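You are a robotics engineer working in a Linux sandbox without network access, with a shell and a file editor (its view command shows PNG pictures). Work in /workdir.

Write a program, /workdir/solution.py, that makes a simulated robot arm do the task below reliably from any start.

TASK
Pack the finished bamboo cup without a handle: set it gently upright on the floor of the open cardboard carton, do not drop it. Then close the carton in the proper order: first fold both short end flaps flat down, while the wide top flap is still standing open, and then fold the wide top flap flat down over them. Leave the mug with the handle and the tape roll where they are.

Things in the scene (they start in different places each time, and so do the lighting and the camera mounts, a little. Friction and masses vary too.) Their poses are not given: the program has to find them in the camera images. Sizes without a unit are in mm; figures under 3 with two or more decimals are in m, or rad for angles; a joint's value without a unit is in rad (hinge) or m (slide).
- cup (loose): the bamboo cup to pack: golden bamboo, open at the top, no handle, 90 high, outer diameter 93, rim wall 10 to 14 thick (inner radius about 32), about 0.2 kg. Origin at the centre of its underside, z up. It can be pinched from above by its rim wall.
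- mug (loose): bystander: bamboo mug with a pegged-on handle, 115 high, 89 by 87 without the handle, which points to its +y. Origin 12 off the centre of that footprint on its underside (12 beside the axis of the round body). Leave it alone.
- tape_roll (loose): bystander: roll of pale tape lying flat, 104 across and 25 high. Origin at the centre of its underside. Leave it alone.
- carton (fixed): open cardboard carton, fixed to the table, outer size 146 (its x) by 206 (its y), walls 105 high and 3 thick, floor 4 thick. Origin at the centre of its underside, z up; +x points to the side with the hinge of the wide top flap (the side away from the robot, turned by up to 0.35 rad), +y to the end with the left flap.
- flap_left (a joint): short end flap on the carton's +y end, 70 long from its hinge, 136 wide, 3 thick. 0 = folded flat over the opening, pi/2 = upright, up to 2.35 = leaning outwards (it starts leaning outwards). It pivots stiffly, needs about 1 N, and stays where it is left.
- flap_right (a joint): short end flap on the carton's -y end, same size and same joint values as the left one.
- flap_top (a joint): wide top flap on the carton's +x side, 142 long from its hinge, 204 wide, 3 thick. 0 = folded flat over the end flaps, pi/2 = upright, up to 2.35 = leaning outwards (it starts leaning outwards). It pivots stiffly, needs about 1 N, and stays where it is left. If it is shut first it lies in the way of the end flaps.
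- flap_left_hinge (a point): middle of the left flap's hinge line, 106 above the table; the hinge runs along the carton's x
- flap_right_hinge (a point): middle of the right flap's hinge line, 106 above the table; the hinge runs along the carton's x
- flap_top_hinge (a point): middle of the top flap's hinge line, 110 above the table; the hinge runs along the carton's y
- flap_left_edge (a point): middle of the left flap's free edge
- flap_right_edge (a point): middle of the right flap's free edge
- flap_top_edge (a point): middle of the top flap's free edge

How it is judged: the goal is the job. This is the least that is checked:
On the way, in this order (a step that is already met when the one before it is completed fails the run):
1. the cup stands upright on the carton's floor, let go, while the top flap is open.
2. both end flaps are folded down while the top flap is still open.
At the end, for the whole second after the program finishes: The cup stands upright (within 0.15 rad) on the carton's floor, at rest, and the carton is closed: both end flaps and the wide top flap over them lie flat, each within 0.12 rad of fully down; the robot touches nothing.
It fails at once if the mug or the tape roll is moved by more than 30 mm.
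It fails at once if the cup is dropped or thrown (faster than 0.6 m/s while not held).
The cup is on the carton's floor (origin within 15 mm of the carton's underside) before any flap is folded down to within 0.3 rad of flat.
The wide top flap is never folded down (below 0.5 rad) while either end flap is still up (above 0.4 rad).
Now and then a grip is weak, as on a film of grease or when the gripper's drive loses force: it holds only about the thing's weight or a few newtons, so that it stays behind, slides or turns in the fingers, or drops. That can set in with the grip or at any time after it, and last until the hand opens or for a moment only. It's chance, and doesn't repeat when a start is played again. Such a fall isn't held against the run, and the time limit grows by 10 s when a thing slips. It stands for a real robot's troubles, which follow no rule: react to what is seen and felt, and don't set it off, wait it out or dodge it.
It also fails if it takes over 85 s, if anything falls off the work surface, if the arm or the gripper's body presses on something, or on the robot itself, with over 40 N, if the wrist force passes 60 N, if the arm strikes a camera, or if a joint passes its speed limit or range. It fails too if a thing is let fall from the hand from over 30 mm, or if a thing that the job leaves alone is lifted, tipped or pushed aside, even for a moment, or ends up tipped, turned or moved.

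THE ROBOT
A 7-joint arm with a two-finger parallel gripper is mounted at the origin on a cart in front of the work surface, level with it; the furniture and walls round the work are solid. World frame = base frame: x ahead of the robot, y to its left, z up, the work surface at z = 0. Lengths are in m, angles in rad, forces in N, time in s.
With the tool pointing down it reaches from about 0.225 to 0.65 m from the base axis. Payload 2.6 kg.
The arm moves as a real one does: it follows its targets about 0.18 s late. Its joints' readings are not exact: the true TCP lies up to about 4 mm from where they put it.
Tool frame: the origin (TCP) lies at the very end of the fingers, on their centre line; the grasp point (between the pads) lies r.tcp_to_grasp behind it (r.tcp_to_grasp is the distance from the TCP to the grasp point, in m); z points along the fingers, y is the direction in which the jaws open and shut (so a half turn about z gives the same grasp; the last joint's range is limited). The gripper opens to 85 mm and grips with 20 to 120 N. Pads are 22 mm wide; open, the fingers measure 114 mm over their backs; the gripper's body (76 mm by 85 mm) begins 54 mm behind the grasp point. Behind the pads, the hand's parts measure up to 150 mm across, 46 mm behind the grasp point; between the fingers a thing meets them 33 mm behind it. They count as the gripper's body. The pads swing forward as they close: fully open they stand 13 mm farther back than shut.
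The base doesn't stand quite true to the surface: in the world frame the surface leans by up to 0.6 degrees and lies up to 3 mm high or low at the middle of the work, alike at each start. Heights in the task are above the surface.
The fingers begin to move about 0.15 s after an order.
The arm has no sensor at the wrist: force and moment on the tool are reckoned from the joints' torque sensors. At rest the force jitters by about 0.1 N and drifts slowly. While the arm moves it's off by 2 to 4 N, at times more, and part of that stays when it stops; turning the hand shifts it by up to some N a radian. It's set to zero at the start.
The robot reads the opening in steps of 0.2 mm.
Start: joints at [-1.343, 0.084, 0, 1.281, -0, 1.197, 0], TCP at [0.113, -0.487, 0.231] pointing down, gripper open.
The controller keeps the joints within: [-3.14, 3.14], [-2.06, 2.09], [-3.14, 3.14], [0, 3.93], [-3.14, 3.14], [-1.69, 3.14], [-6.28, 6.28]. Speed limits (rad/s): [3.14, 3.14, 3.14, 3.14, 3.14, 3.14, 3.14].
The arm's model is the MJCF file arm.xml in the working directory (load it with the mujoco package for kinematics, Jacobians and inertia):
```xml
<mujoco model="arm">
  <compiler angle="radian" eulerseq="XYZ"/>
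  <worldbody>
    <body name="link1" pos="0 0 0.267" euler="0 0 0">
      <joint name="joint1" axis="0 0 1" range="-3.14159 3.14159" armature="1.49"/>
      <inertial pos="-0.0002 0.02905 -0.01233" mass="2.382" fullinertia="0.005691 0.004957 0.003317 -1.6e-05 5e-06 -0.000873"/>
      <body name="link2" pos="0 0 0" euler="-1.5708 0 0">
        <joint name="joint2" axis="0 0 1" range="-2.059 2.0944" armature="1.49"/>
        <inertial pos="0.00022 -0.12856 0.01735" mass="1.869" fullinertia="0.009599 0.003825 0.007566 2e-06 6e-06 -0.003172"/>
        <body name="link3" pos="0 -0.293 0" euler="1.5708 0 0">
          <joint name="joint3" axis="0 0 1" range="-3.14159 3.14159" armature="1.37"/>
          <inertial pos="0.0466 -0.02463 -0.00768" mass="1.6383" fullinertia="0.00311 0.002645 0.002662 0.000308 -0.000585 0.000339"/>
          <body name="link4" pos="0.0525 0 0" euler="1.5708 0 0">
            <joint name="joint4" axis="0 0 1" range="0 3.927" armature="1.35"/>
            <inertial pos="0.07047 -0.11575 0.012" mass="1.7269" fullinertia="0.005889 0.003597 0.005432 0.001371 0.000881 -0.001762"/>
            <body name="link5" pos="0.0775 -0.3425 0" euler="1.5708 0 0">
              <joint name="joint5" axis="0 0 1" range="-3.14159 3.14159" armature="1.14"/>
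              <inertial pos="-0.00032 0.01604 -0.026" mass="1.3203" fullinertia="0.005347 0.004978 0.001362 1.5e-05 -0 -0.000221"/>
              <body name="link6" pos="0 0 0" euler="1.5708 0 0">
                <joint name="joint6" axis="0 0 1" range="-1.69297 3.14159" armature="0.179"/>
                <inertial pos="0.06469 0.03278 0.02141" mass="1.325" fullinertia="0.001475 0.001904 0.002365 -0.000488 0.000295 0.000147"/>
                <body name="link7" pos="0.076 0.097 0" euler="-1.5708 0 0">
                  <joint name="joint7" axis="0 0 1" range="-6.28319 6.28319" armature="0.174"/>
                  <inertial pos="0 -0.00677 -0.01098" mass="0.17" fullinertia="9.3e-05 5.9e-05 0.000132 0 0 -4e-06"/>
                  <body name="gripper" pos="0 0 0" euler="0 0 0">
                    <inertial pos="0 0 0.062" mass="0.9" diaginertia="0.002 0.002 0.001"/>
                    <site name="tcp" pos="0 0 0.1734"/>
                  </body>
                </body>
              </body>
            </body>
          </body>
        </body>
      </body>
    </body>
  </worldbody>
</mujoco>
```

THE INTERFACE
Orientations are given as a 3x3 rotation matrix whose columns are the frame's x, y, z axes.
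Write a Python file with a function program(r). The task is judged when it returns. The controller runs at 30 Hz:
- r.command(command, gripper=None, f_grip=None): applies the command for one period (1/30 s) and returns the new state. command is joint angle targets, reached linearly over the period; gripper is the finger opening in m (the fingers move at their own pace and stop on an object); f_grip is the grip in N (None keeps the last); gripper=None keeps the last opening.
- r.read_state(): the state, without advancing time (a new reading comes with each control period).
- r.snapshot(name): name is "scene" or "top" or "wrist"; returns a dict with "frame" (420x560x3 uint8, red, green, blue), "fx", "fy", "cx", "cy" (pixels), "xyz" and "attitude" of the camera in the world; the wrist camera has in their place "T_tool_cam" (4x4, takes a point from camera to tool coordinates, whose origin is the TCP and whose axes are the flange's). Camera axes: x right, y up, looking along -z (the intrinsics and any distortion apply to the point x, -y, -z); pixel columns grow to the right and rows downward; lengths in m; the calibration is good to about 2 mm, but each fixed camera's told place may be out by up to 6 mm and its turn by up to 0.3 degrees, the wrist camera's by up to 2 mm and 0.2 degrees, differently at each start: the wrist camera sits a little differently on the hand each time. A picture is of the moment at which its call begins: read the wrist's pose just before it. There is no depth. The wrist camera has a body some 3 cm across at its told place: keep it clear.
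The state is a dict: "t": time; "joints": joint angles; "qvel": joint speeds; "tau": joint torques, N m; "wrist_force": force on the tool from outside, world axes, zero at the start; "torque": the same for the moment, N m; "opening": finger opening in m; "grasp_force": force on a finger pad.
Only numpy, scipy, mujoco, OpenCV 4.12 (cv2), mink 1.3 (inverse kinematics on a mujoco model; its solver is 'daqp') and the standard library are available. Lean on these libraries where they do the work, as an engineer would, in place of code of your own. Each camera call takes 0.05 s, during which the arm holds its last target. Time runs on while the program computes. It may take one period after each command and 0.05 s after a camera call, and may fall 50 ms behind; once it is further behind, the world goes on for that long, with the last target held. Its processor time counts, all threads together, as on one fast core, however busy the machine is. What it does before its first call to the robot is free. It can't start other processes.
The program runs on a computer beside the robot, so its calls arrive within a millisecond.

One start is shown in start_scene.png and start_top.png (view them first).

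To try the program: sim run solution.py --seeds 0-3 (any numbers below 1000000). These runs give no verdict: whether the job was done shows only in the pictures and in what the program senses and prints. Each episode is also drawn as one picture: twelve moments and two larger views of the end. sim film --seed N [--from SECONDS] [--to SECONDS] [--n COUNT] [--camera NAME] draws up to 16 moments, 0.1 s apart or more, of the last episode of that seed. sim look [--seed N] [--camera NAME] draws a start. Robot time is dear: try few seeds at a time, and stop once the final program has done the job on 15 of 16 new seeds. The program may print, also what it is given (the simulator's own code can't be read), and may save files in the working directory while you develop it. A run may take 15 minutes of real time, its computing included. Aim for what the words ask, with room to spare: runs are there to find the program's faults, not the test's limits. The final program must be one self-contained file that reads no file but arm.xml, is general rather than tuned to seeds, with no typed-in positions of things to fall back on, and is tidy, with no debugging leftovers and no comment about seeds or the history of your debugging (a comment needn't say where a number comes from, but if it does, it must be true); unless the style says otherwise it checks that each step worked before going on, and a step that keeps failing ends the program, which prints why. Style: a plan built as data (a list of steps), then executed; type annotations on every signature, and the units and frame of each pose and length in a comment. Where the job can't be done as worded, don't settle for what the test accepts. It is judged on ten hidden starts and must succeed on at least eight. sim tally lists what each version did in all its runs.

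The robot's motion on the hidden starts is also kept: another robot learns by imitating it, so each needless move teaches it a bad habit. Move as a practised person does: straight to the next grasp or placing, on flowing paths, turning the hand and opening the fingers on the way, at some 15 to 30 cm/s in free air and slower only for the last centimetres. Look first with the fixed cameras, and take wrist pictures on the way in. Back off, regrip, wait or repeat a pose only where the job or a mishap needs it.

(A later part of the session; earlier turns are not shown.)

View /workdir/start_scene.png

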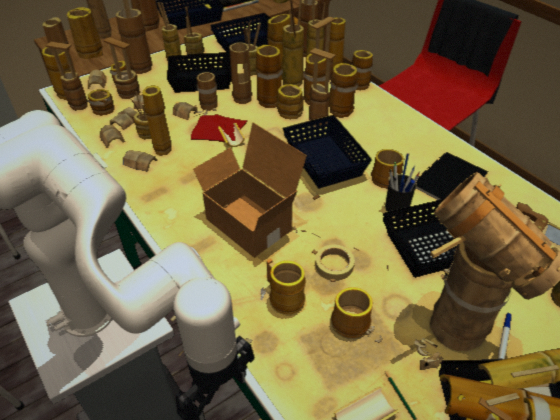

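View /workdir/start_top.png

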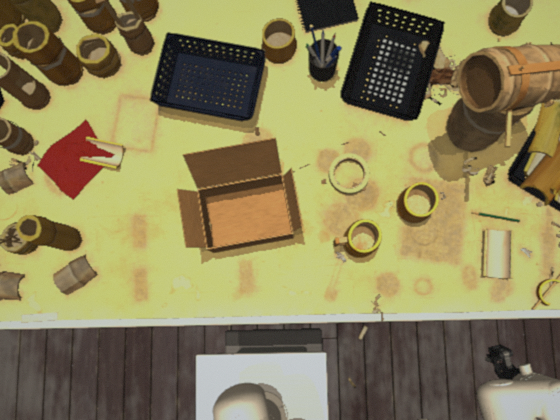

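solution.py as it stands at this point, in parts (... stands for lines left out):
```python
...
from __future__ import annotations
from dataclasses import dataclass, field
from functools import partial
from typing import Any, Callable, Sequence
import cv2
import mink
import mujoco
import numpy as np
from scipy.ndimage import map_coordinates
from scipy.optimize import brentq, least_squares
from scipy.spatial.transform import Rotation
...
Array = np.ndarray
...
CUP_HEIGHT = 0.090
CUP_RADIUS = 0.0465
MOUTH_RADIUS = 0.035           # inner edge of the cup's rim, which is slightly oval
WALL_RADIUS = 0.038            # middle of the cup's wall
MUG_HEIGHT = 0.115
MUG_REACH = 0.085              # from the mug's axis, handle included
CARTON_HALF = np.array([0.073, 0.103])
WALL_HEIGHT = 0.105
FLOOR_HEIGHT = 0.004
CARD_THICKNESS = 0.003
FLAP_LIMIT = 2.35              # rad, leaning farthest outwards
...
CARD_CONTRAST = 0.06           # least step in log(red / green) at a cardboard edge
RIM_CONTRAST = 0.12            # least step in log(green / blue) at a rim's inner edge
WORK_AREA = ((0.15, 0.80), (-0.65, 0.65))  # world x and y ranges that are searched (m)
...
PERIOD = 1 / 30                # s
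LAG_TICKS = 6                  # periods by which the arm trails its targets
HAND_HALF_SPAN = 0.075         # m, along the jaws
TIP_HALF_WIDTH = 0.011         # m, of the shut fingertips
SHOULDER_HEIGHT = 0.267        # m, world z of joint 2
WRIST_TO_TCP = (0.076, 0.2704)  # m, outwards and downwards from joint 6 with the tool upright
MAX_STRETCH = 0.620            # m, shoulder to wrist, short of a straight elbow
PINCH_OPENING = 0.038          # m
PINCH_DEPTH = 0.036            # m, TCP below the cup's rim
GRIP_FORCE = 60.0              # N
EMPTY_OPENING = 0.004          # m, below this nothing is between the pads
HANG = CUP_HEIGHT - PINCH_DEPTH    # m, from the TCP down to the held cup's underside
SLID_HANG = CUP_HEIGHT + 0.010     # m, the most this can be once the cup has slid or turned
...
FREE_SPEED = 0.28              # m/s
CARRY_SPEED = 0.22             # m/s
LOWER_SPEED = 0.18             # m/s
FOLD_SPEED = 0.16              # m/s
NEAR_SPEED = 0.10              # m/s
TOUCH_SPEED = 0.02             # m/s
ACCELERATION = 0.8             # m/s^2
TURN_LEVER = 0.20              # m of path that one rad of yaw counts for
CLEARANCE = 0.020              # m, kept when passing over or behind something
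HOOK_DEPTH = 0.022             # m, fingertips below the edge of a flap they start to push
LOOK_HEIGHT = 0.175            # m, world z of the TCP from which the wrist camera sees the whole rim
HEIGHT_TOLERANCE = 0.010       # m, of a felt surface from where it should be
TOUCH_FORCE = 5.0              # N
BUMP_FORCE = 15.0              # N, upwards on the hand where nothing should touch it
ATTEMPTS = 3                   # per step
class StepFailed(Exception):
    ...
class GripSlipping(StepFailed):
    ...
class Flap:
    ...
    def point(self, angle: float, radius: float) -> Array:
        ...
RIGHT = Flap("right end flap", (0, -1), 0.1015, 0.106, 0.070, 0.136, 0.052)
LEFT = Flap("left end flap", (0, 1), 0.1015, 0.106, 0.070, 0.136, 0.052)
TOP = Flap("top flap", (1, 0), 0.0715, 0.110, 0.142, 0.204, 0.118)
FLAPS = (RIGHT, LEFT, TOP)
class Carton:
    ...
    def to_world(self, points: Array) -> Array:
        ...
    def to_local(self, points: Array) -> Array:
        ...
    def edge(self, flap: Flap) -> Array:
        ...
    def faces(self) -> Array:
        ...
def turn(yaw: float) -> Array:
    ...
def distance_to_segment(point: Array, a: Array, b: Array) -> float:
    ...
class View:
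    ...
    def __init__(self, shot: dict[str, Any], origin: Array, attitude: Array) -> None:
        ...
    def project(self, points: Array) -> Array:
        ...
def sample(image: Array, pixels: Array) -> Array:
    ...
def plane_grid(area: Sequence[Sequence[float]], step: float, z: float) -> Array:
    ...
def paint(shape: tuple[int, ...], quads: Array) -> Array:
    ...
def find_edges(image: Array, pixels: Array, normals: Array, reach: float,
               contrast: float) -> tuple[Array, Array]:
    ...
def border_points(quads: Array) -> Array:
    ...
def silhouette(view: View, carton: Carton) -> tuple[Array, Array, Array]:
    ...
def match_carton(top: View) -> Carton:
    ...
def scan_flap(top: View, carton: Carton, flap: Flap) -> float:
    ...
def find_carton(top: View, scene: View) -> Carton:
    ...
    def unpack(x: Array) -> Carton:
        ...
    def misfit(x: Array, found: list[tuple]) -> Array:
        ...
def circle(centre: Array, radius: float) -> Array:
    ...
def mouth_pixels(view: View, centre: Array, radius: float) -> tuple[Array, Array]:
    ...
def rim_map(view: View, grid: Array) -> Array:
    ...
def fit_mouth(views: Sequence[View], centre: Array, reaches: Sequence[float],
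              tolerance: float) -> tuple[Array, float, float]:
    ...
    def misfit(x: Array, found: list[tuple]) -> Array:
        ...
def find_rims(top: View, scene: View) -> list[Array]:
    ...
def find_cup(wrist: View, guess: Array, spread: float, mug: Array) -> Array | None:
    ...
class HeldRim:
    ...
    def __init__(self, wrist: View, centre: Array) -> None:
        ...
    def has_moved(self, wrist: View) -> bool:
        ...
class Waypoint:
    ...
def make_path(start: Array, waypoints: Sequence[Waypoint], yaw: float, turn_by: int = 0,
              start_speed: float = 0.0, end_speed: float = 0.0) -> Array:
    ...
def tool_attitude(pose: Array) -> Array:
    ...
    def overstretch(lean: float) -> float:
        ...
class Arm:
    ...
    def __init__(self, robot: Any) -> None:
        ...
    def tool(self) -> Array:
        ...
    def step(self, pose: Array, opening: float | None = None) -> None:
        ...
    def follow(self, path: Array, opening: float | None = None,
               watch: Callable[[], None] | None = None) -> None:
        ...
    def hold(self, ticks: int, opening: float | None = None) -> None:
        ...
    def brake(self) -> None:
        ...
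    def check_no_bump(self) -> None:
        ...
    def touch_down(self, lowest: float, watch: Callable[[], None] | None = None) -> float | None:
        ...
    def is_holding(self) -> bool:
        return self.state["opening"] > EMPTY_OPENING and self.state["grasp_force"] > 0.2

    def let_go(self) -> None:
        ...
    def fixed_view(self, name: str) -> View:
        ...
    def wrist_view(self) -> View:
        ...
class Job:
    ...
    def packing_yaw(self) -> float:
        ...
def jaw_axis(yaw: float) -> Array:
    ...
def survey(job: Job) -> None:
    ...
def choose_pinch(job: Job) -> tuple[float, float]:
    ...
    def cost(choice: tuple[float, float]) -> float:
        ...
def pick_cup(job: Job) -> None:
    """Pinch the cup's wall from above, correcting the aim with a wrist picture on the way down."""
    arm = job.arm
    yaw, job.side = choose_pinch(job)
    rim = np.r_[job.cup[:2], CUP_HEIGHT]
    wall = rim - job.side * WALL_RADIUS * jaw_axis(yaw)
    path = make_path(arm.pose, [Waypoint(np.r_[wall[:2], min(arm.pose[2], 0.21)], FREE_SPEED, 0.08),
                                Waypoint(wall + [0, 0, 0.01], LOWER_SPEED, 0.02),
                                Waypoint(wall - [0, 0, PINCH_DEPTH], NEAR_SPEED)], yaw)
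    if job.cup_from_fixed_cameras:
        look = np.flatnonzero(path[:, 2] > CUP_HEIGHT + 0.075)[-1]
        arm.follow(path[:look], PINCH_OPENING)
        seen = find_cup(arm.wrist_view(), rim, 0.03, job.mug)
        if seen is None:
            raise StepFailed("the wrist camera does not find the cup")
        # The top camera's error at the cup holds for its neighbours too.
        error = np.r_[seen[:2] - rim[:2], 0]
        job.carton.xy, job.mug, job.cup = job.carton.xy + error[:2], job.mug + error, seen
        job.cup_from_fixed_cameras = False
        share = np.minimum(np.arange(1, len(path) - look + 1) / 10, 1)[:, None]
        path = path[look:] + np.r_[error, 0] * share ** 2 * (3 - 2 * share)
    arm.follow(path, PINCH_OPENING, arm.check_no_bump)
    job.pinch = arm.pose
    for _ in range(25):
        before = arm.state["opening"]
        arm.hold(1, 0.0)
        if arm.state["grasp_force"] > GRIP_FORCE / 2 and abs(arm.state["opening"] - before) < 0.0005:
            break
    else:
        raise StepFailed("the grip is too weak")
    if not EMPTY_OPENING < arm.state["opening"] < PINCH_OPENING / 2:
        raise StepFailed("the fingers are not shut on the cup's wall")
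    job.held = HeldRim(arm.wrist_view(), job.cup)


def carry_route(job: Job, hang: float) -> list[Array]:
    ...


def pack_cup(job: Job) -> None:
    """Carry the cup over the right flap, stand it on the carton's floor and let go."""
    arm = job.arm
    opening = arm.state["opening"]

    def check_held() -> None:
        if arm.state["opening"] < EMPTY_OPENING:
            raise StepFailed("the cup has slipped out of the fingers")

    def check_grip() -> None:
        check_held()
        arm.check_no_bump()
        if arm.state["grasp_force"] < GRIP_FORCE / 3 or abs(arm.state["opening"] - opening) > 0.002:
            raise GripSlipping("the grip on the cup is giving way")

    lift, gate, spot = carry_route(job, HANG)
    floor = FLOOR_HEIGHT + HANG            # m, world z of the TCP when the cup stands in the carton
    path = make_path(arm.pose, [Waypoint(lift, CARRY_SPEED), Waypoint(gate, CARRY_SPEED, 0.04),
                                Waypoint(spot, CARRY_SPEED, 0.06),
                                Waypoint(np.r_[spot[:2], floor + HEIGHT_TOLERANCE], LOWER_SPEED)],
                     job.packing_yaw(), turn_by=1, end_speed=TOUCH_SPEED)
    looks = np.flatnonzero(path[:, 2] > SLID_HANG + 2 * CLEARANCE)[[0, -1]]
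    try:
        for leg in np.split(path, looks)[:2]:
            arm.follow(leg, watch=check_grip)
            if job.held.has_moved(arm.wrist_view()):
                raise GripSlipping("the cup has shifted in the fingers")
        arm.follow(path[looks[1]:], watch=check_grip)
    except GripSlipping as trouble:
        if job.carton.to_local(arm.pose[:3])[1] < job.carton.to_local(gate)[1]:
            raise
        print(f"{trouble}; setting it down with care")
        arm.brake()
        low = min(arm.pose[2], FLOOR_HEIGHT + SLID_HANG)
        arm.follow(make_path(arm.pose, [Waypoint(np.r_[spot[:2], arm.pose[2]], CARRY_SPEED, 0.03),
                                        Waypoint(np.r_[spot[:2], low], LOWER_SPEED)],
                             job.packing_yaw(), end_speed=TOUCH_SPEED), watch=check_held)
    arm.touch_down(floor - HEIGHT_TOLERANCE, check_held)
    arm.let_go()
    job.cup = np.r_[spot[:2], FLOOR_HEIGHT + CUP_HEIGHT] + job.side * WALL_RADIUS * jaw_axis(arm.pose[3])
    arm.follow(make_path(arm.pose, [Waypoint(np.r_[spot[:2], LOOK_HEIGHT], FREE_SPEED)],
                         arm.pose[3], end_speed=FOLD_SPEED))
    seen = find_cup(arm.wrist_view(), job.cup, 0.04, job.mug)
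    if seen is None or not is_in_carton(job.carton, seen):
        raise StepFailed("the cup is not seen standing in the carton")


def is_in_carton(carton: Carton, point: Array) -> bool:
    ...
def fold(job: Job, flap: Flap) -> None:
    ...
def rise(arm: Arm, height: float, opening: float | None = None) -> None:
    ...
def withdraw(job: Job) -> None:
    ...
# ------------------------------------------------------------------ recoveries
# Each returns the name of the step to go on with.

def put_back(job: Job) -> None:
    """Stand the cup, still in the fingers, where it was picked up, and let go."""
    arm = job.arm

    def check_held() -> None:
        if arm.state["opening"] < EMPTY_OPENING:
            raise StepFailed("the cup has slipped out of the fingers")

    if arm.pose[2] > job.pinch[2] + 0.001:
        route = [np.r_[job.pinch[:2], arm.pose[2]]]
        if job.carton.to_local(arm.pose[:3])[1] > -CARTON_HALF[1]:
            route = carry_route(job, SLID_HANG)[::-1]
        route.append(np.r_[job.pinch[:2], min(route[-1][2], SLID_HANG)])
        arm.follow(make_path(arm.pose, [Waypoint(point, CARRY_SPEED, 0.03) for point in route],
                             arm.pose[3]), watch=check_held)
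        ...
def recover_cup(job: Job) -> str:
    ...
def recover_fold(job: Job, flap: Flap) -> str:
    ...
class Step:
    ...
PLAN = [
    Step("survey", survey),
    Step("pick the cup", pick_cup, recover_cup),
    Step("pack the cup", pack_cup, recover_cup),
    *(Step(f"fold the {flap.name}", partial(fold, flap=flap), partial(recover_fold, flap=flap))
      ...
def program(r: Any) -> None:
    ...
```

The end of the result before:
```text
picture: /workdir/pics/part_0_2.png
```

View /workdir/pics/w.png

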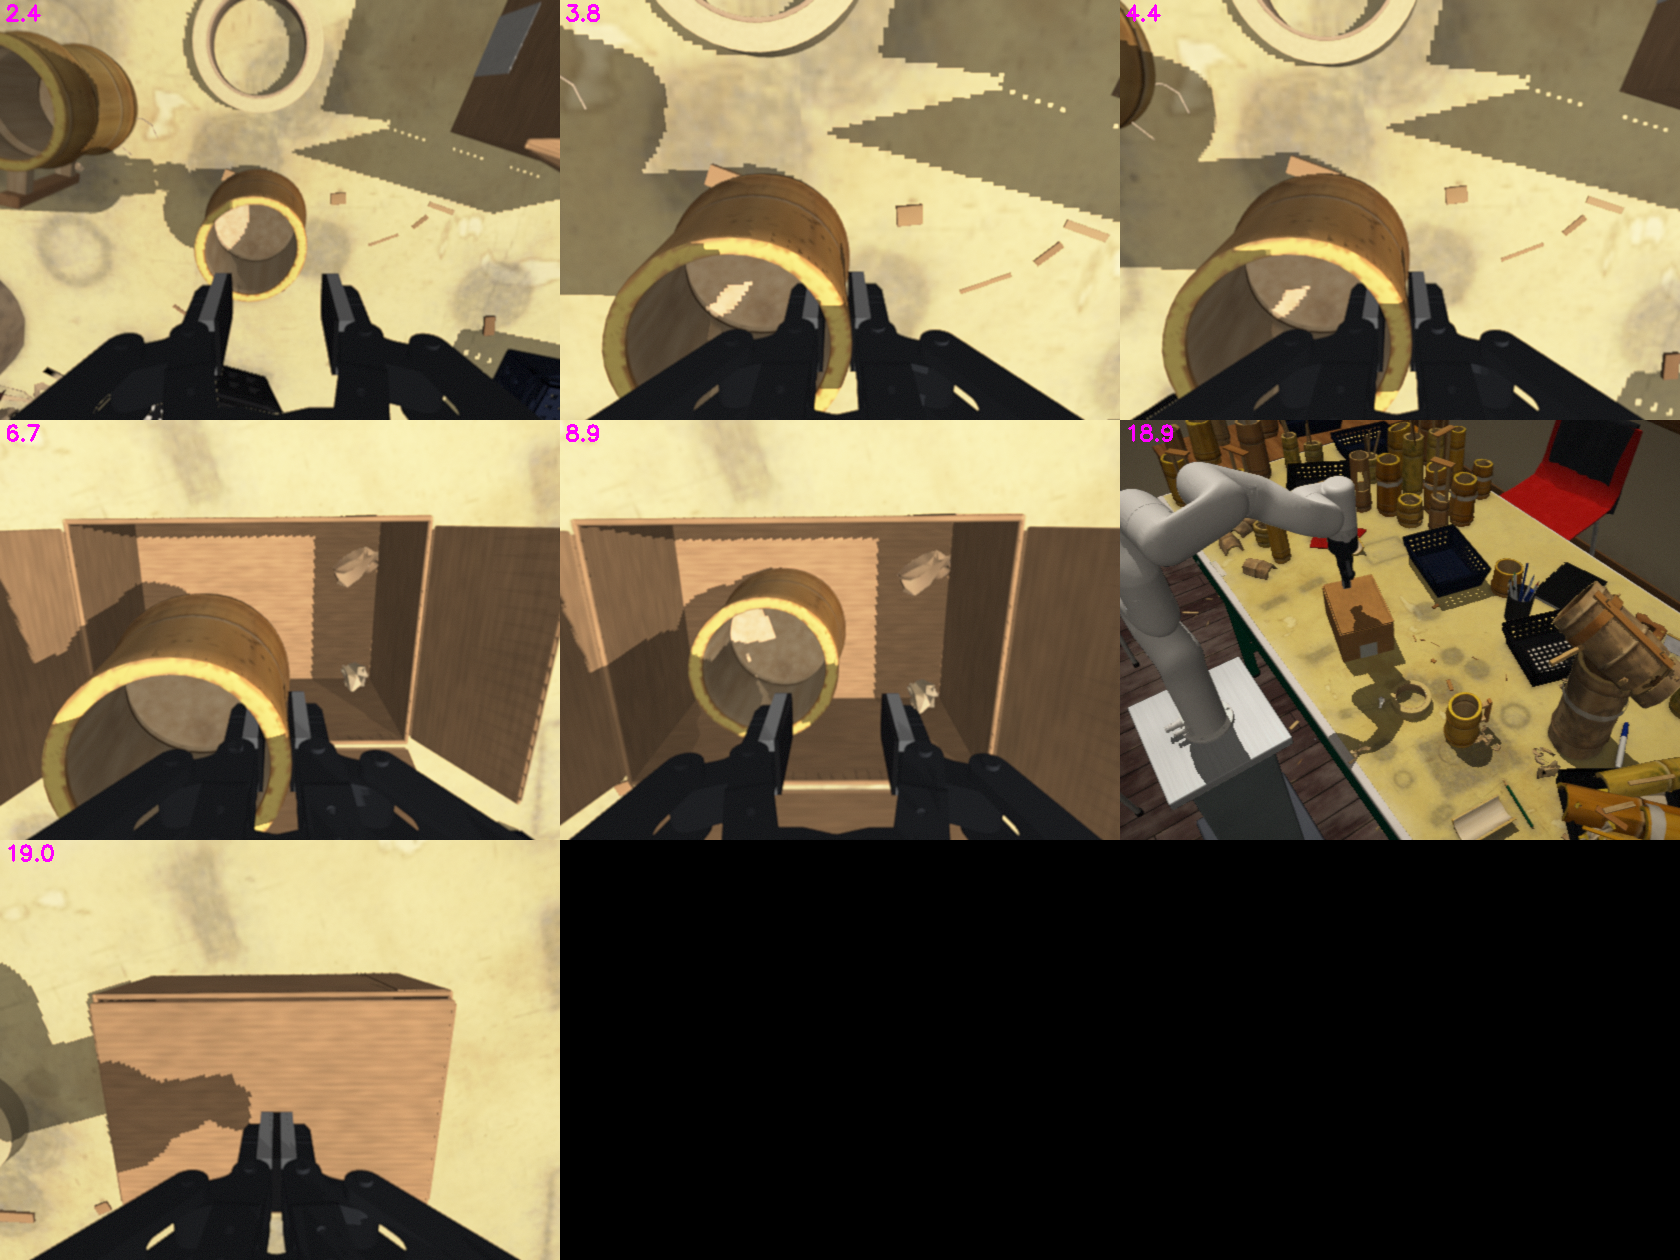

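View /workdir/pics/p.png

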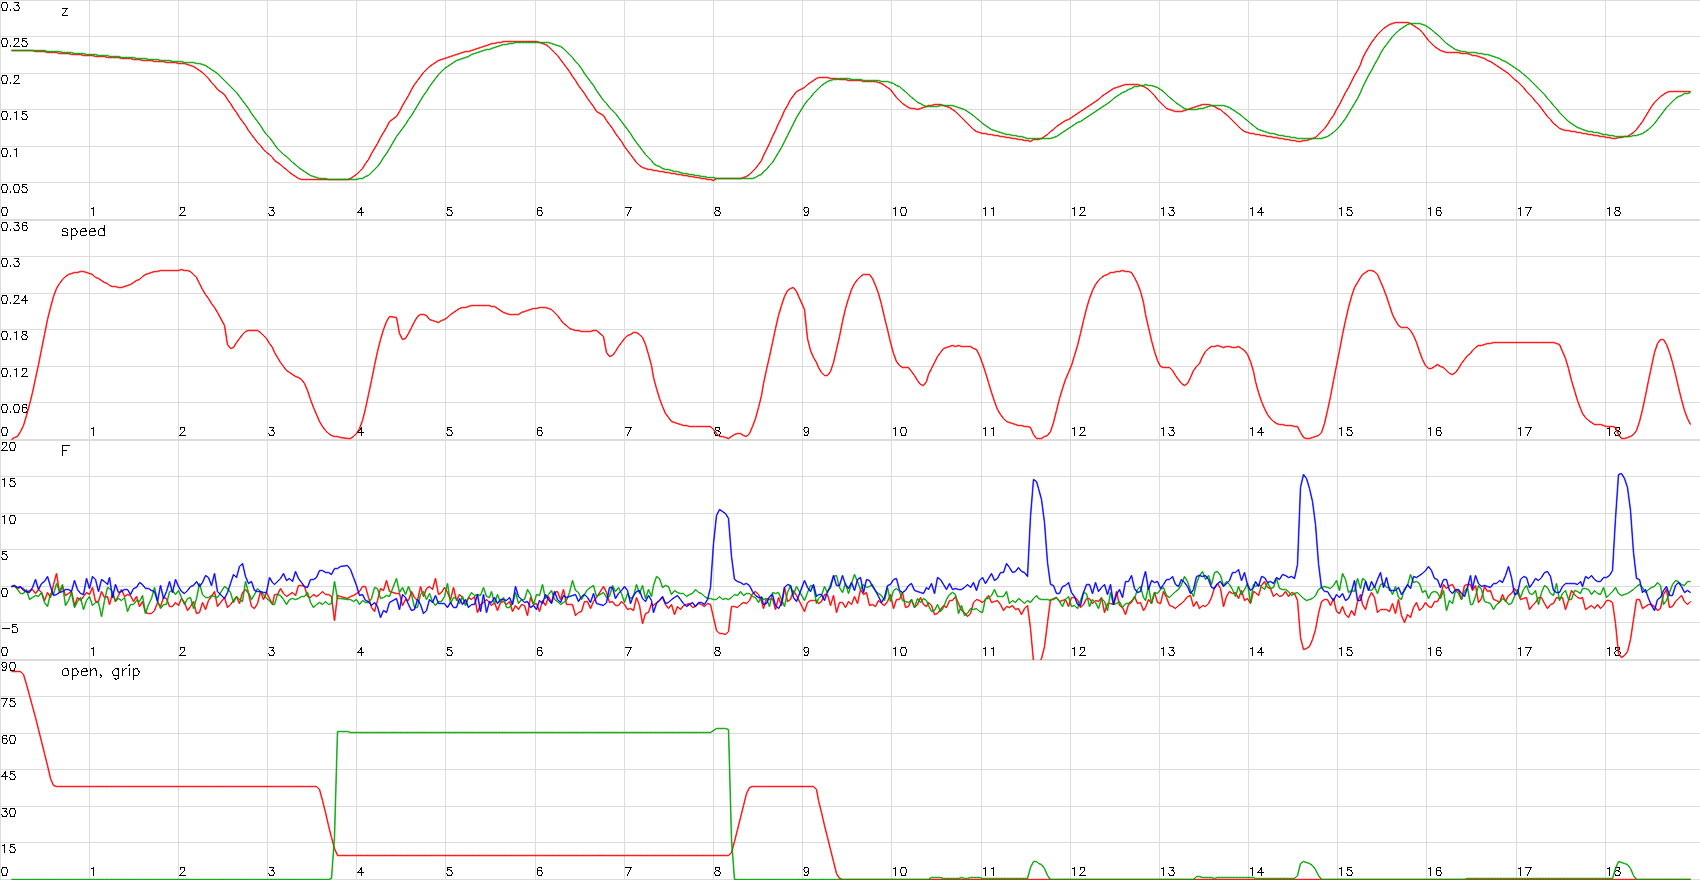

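```bash
cd /workdir; cat > edit.py <<'E'
s=open('solution.py').read()
def rep(a,b):
    global s
    assert s.count(a)==1,a
    s=s.replace(a,b)
rep('''        return self.state["opening"] > EMPTY_OPENING and self.state["grasp_force"] > 0.2
''','''        return EMPTY_OPENING < self.state["opening"] < 0.75 * PINCH_OPENING

    def check_carrying(self) -> None:
        self.check_held()
        self.check_no_bump()

    def check_held(self) -> None:
        if self.state["opening"] < EMPTY_OPENING:
            raise StepFailed("the cup has slipped out of the fingers")
''')
h='''    def check_held() -> None:
        if arm.state["opening"] < EMPTY_OPENING:
            raise StepFailed("the cup has slipped out of the fingers")

'''
s=s.replace(h,'')
rep("        check_held()\n        arm.check_no_bump()\n","        arm.check_carrying()\n")
rep("end_speed=TOUCH_SPEED), watch=check_held)","end_speed=TOUCH_SPEED), watch=arm.check_carrying)")
s=s.replace("watch=check_held","watch=arm.check_held").replace(", check_held)",", arm.check_held)")
rep('if not EMPTY_OPENING < arm.state["opening"] < PINCH_OPENING / 2:','if not arm.is_holding():')
open('solution.py','w').write(s)
E
python edit.py
cat > inj.py <<'E'
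import sys
# usage: inj.py "{camera_y: (ticks_after_grip, ticks_loose)}"
h=open('harness.txt').read()
h=h.replace("        st=s.r.command(q,","""        if not hasattr(s,'n'):
            y=s.pics[0][2]['xyz'][1]; T=%s; s.when=T[min(T,key=lambda k:abs(k-y))]; s.n=None; print('inject',s.when)
        if s.n is None and s.log and s.log[-1][2]['grasp_force']>30: s.n=0; s.o=s.log[-1][2]['opening']
        if s.n is not None:
            s.n+=1
            if s.when[0]<=s.n<sum(s.when[:2]): gripper=s.o+s.when[2]
            elif s.n==sum(s.when[:2]) and gripper is None: gripper=0.
        st=s.r.command(q,"""%sys.argv[1])
open('devi.py','w').write(open('solution.py').read()+h)
E
python inj.py "{-0.0861:(2,10,.003),-0.0935:(45,8,.003),-0.094:(35,2,.001),-0.0879:(72,8,.003)}"; sim run devi.py --seeds 1-4
```

```text
seed 1: stopped at 3.70 s: the program stopped with an error, or used up its computing time (3.7 s)
  peaks (forces smoothed over 0.04 s; joint_speed as a share of its limit): {'wrist_N': 2.72, 'joint_speed': 0.63}
  printed:
    /workdir/devi.py:415: RuntimeWarning: divide by zero encountered in divide
      turned = np.clip(s / travel[40 * (2 * turn_by + 1)], 0, 1)
    /workdir/devi.py:415: RuntimeWarning: invalid value encountered in divide
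      turned = np.clip(s / travel[40 * (2 * turn_by + 1)], 0, 1)
    Traceback (most recent call last):
      File "/workdir/devi.py", line 790, in program
        step.run(job)
        ~~~~~~~~^^^^^
      File "/workdir/devi.py", line 653, in pack_cup
        arm.follow(leg, watch=check_grip)
        ~~~~~~~~~~^^^^^^^^^^^^^^^^^^^^^^^
      File "/workdir/devi.py", line 481, in follow
        watch()
        ~~~~~^^
      File "/workdir/devi.py", line 642, in check_grip
        raise GripSlipping("the grip on the cup is giving way")
    program.GripSlipping: the grip on the cup is giving way
    
    During handling of the above exception, another exception occurred:
    
    Traceback (most recent call last):
      File "/workdir/devi.py", line 840, in program
        try: _program(rec)
             ~~~~~~~~^^^^^
      File "/workdir/devi.py", line 796, in program
        index = names.index(step.recover(job)) if step.recover else index
                            ~~~~~~~~~~~~^^^^^
      File "/workdir/devi.py", line 742, in recover_cup
        put_back(job)
        ~~~~~~~~^^^^^
      File "/workdir/devi.py", line 729, in put_back
        arm.follow(make_path(arm.pose, [Waypoint(point, CARRY_SPEED, 0.03) for point in route],
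                   ~~~~~~~~~^^^^^^^^^^^^^^^^^^^^^^^^^^^^^^^^^^^^^^^^^^^^^^^^^^^^^^^^^^^^^^^^^^^
      File "/workdir/devi.py", line 425, in make_path
        ticks = np.linspace(0, times[-1], int(np.ceil(times[-1] / PERIOD)) + 1)[1:]
                                          ~~~^^^^^^^^^^^^^^^^^^^^^^^^^^^^^
    ValueError: cannot convert float NaN to integer
       find_carton [0.4874 0.1229 0.3119 1.9308 1.8928 1.9186]
       find_rims [array([ 0.4294, -0.2458,  0.0856]), array([ 0.4927, -0.3924,  0.1118])]
    inject (2, 10, 0.003)
       fit_mouth (array([ 0.0016, -0.0005,  0.    ]), 0.0353, 0.88)
       find_cup [ 0.0101 -0.007   0.    ]
    pack the cup: the grip on the cup is giving way
    data/r_1799217764988345109.pkl t 3.6
seed 2: ran (29.5 s)
  peaks (forces smoothed over 0.04 s; joint_speed as a share of its limit): {'wrist_N': 14.78, 'joint_speed': 0.6}
  printed:
       find_carton [ 0.4771  0.052  -0.2927  2.0258  2.148   1.7603]
       find_rims [array([ 0.4912, -0.386 ,  0.1157]), array([ 0.5949, -0.2427,  0.0905])]
    inject (45, 8, 0.003)
       fit_mouth (array([ 0.0011, -0.0004, -0.    ]), 0.0347, 0.94)
       find_cup [ 0.0021  0.0006 -0.    ]
       has_moved (False, 22, 1.0, 0.1)
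    pack the cup: the grip on the cup is giving way
       touch_down -0.01
       fit_mouth (array([ 0.0009, -0.0005, -0.    ]), 0.0348, 0.94)
       find_cup [-0.0056 -0.0395 -0.    ]
       has_moved (False, 19, 1.0, 0.1)
       has_moved (False, 19, 1.0, 0.3)
       touch_down -0.0018
       fit_mouth (array([ 0.0005, -0.0004, -0.    ]), 0.0347, 0.9)
       find_cup [ 0.004  -0.0044 -0.    ]
       touch_down 0.0028
       touch_down 0.0026
       touch_down 0.0021
    Done: the cup is packed and the carton is closed.
    data/r_1799217808074737193.pkl t 28.1
seed 3: ran (20.35 s)
  peaks (forces smoothed over 0.04 s; joint_speed as a share of its limit): {'wrist_N': 17.38, 'joint_speed': 0.57}
  printed:
       find_carton [0.4581 0.0394 0.0541 2.1522 2.1352 1.7874]
       find_rims [array([ 0.4971, -0.4007,  0.0915]), array([ 0.6099, -0.2804,  0.1165])]
    inject (35, 2, 0.001)
       fit_mouth (array([ 0.0014,  0.0005, -0.    ]), 0.0349, 0.88)
       find_cup [ 0.0049  0.004  -0.    ]
       has_moved (False, 19, 1.0, 0.1)
       has_moved (False, 19, 1.0, 0.7)
       touch_down -0.0015
       fit_mouth (array([ 0.0001, -0.001 , -0.    ]), 0.0349, 0.88)
       find_cup [ 0.0011 -0.0025 -0.    ]
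       touch_down 0.0027
       touch_down 0.0024
       touch_down 0.0021
    Done: the cup is packed and the carton is closed.
    data/r_1799217782282418855.pkl t 18.95
seed 4: ran (18.89 s, 0.16 s of it while the program computed)
  peaks (forces smoothed over 0.04 s; joint_speed as a share of its limit): {'wrist_N': 13.53, 'joint_speed': 0.6}
  printed:
       find_carton [ 0.52    0.0733 -0.3011  1.9096  2.2188  1.895 ]
       find_rims [array([ 0.4385, -0.2525,  0.0869]), array([ 0.4895, -0.3971,  0.1142])]
    inject (72, 8, 0.003)
       fit_mouth (array([ 0.0008, -0.001 , -0.    ]), 0.0349, 0.92)
       find_cup [ 0.0093 -0.0025 -0.    ]
       has_moved (False, 20, 1.0, 0.1)
    the grip on the cup is giving way; setting it down with care
    pack the cup: the cup has slipped out of the fingers
       fit_mouth (array([ 0.    ,  0.0007, -0.    ]), 0.035, 0.92)
       find_cup [-0.004  -0.0358 -0.    ]
       touch_down 0.003
       touch_down 0.003
       touch_down 0.0022
    Done: the cup is packed and the carton is closed.
    data/r_1799217780419599537.pkl t 17.3333
seed 1 drawn, picture: /workdir/pics/film_21_1.png
seed 2 drawn, picture: /workdir/pics/film_21_2.png
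seed 3 drawn, picture: /workdir/pics/film_21_3.png
seed 4 drawn, picture: /workdir/pics/film_21_4.png
4 run
```

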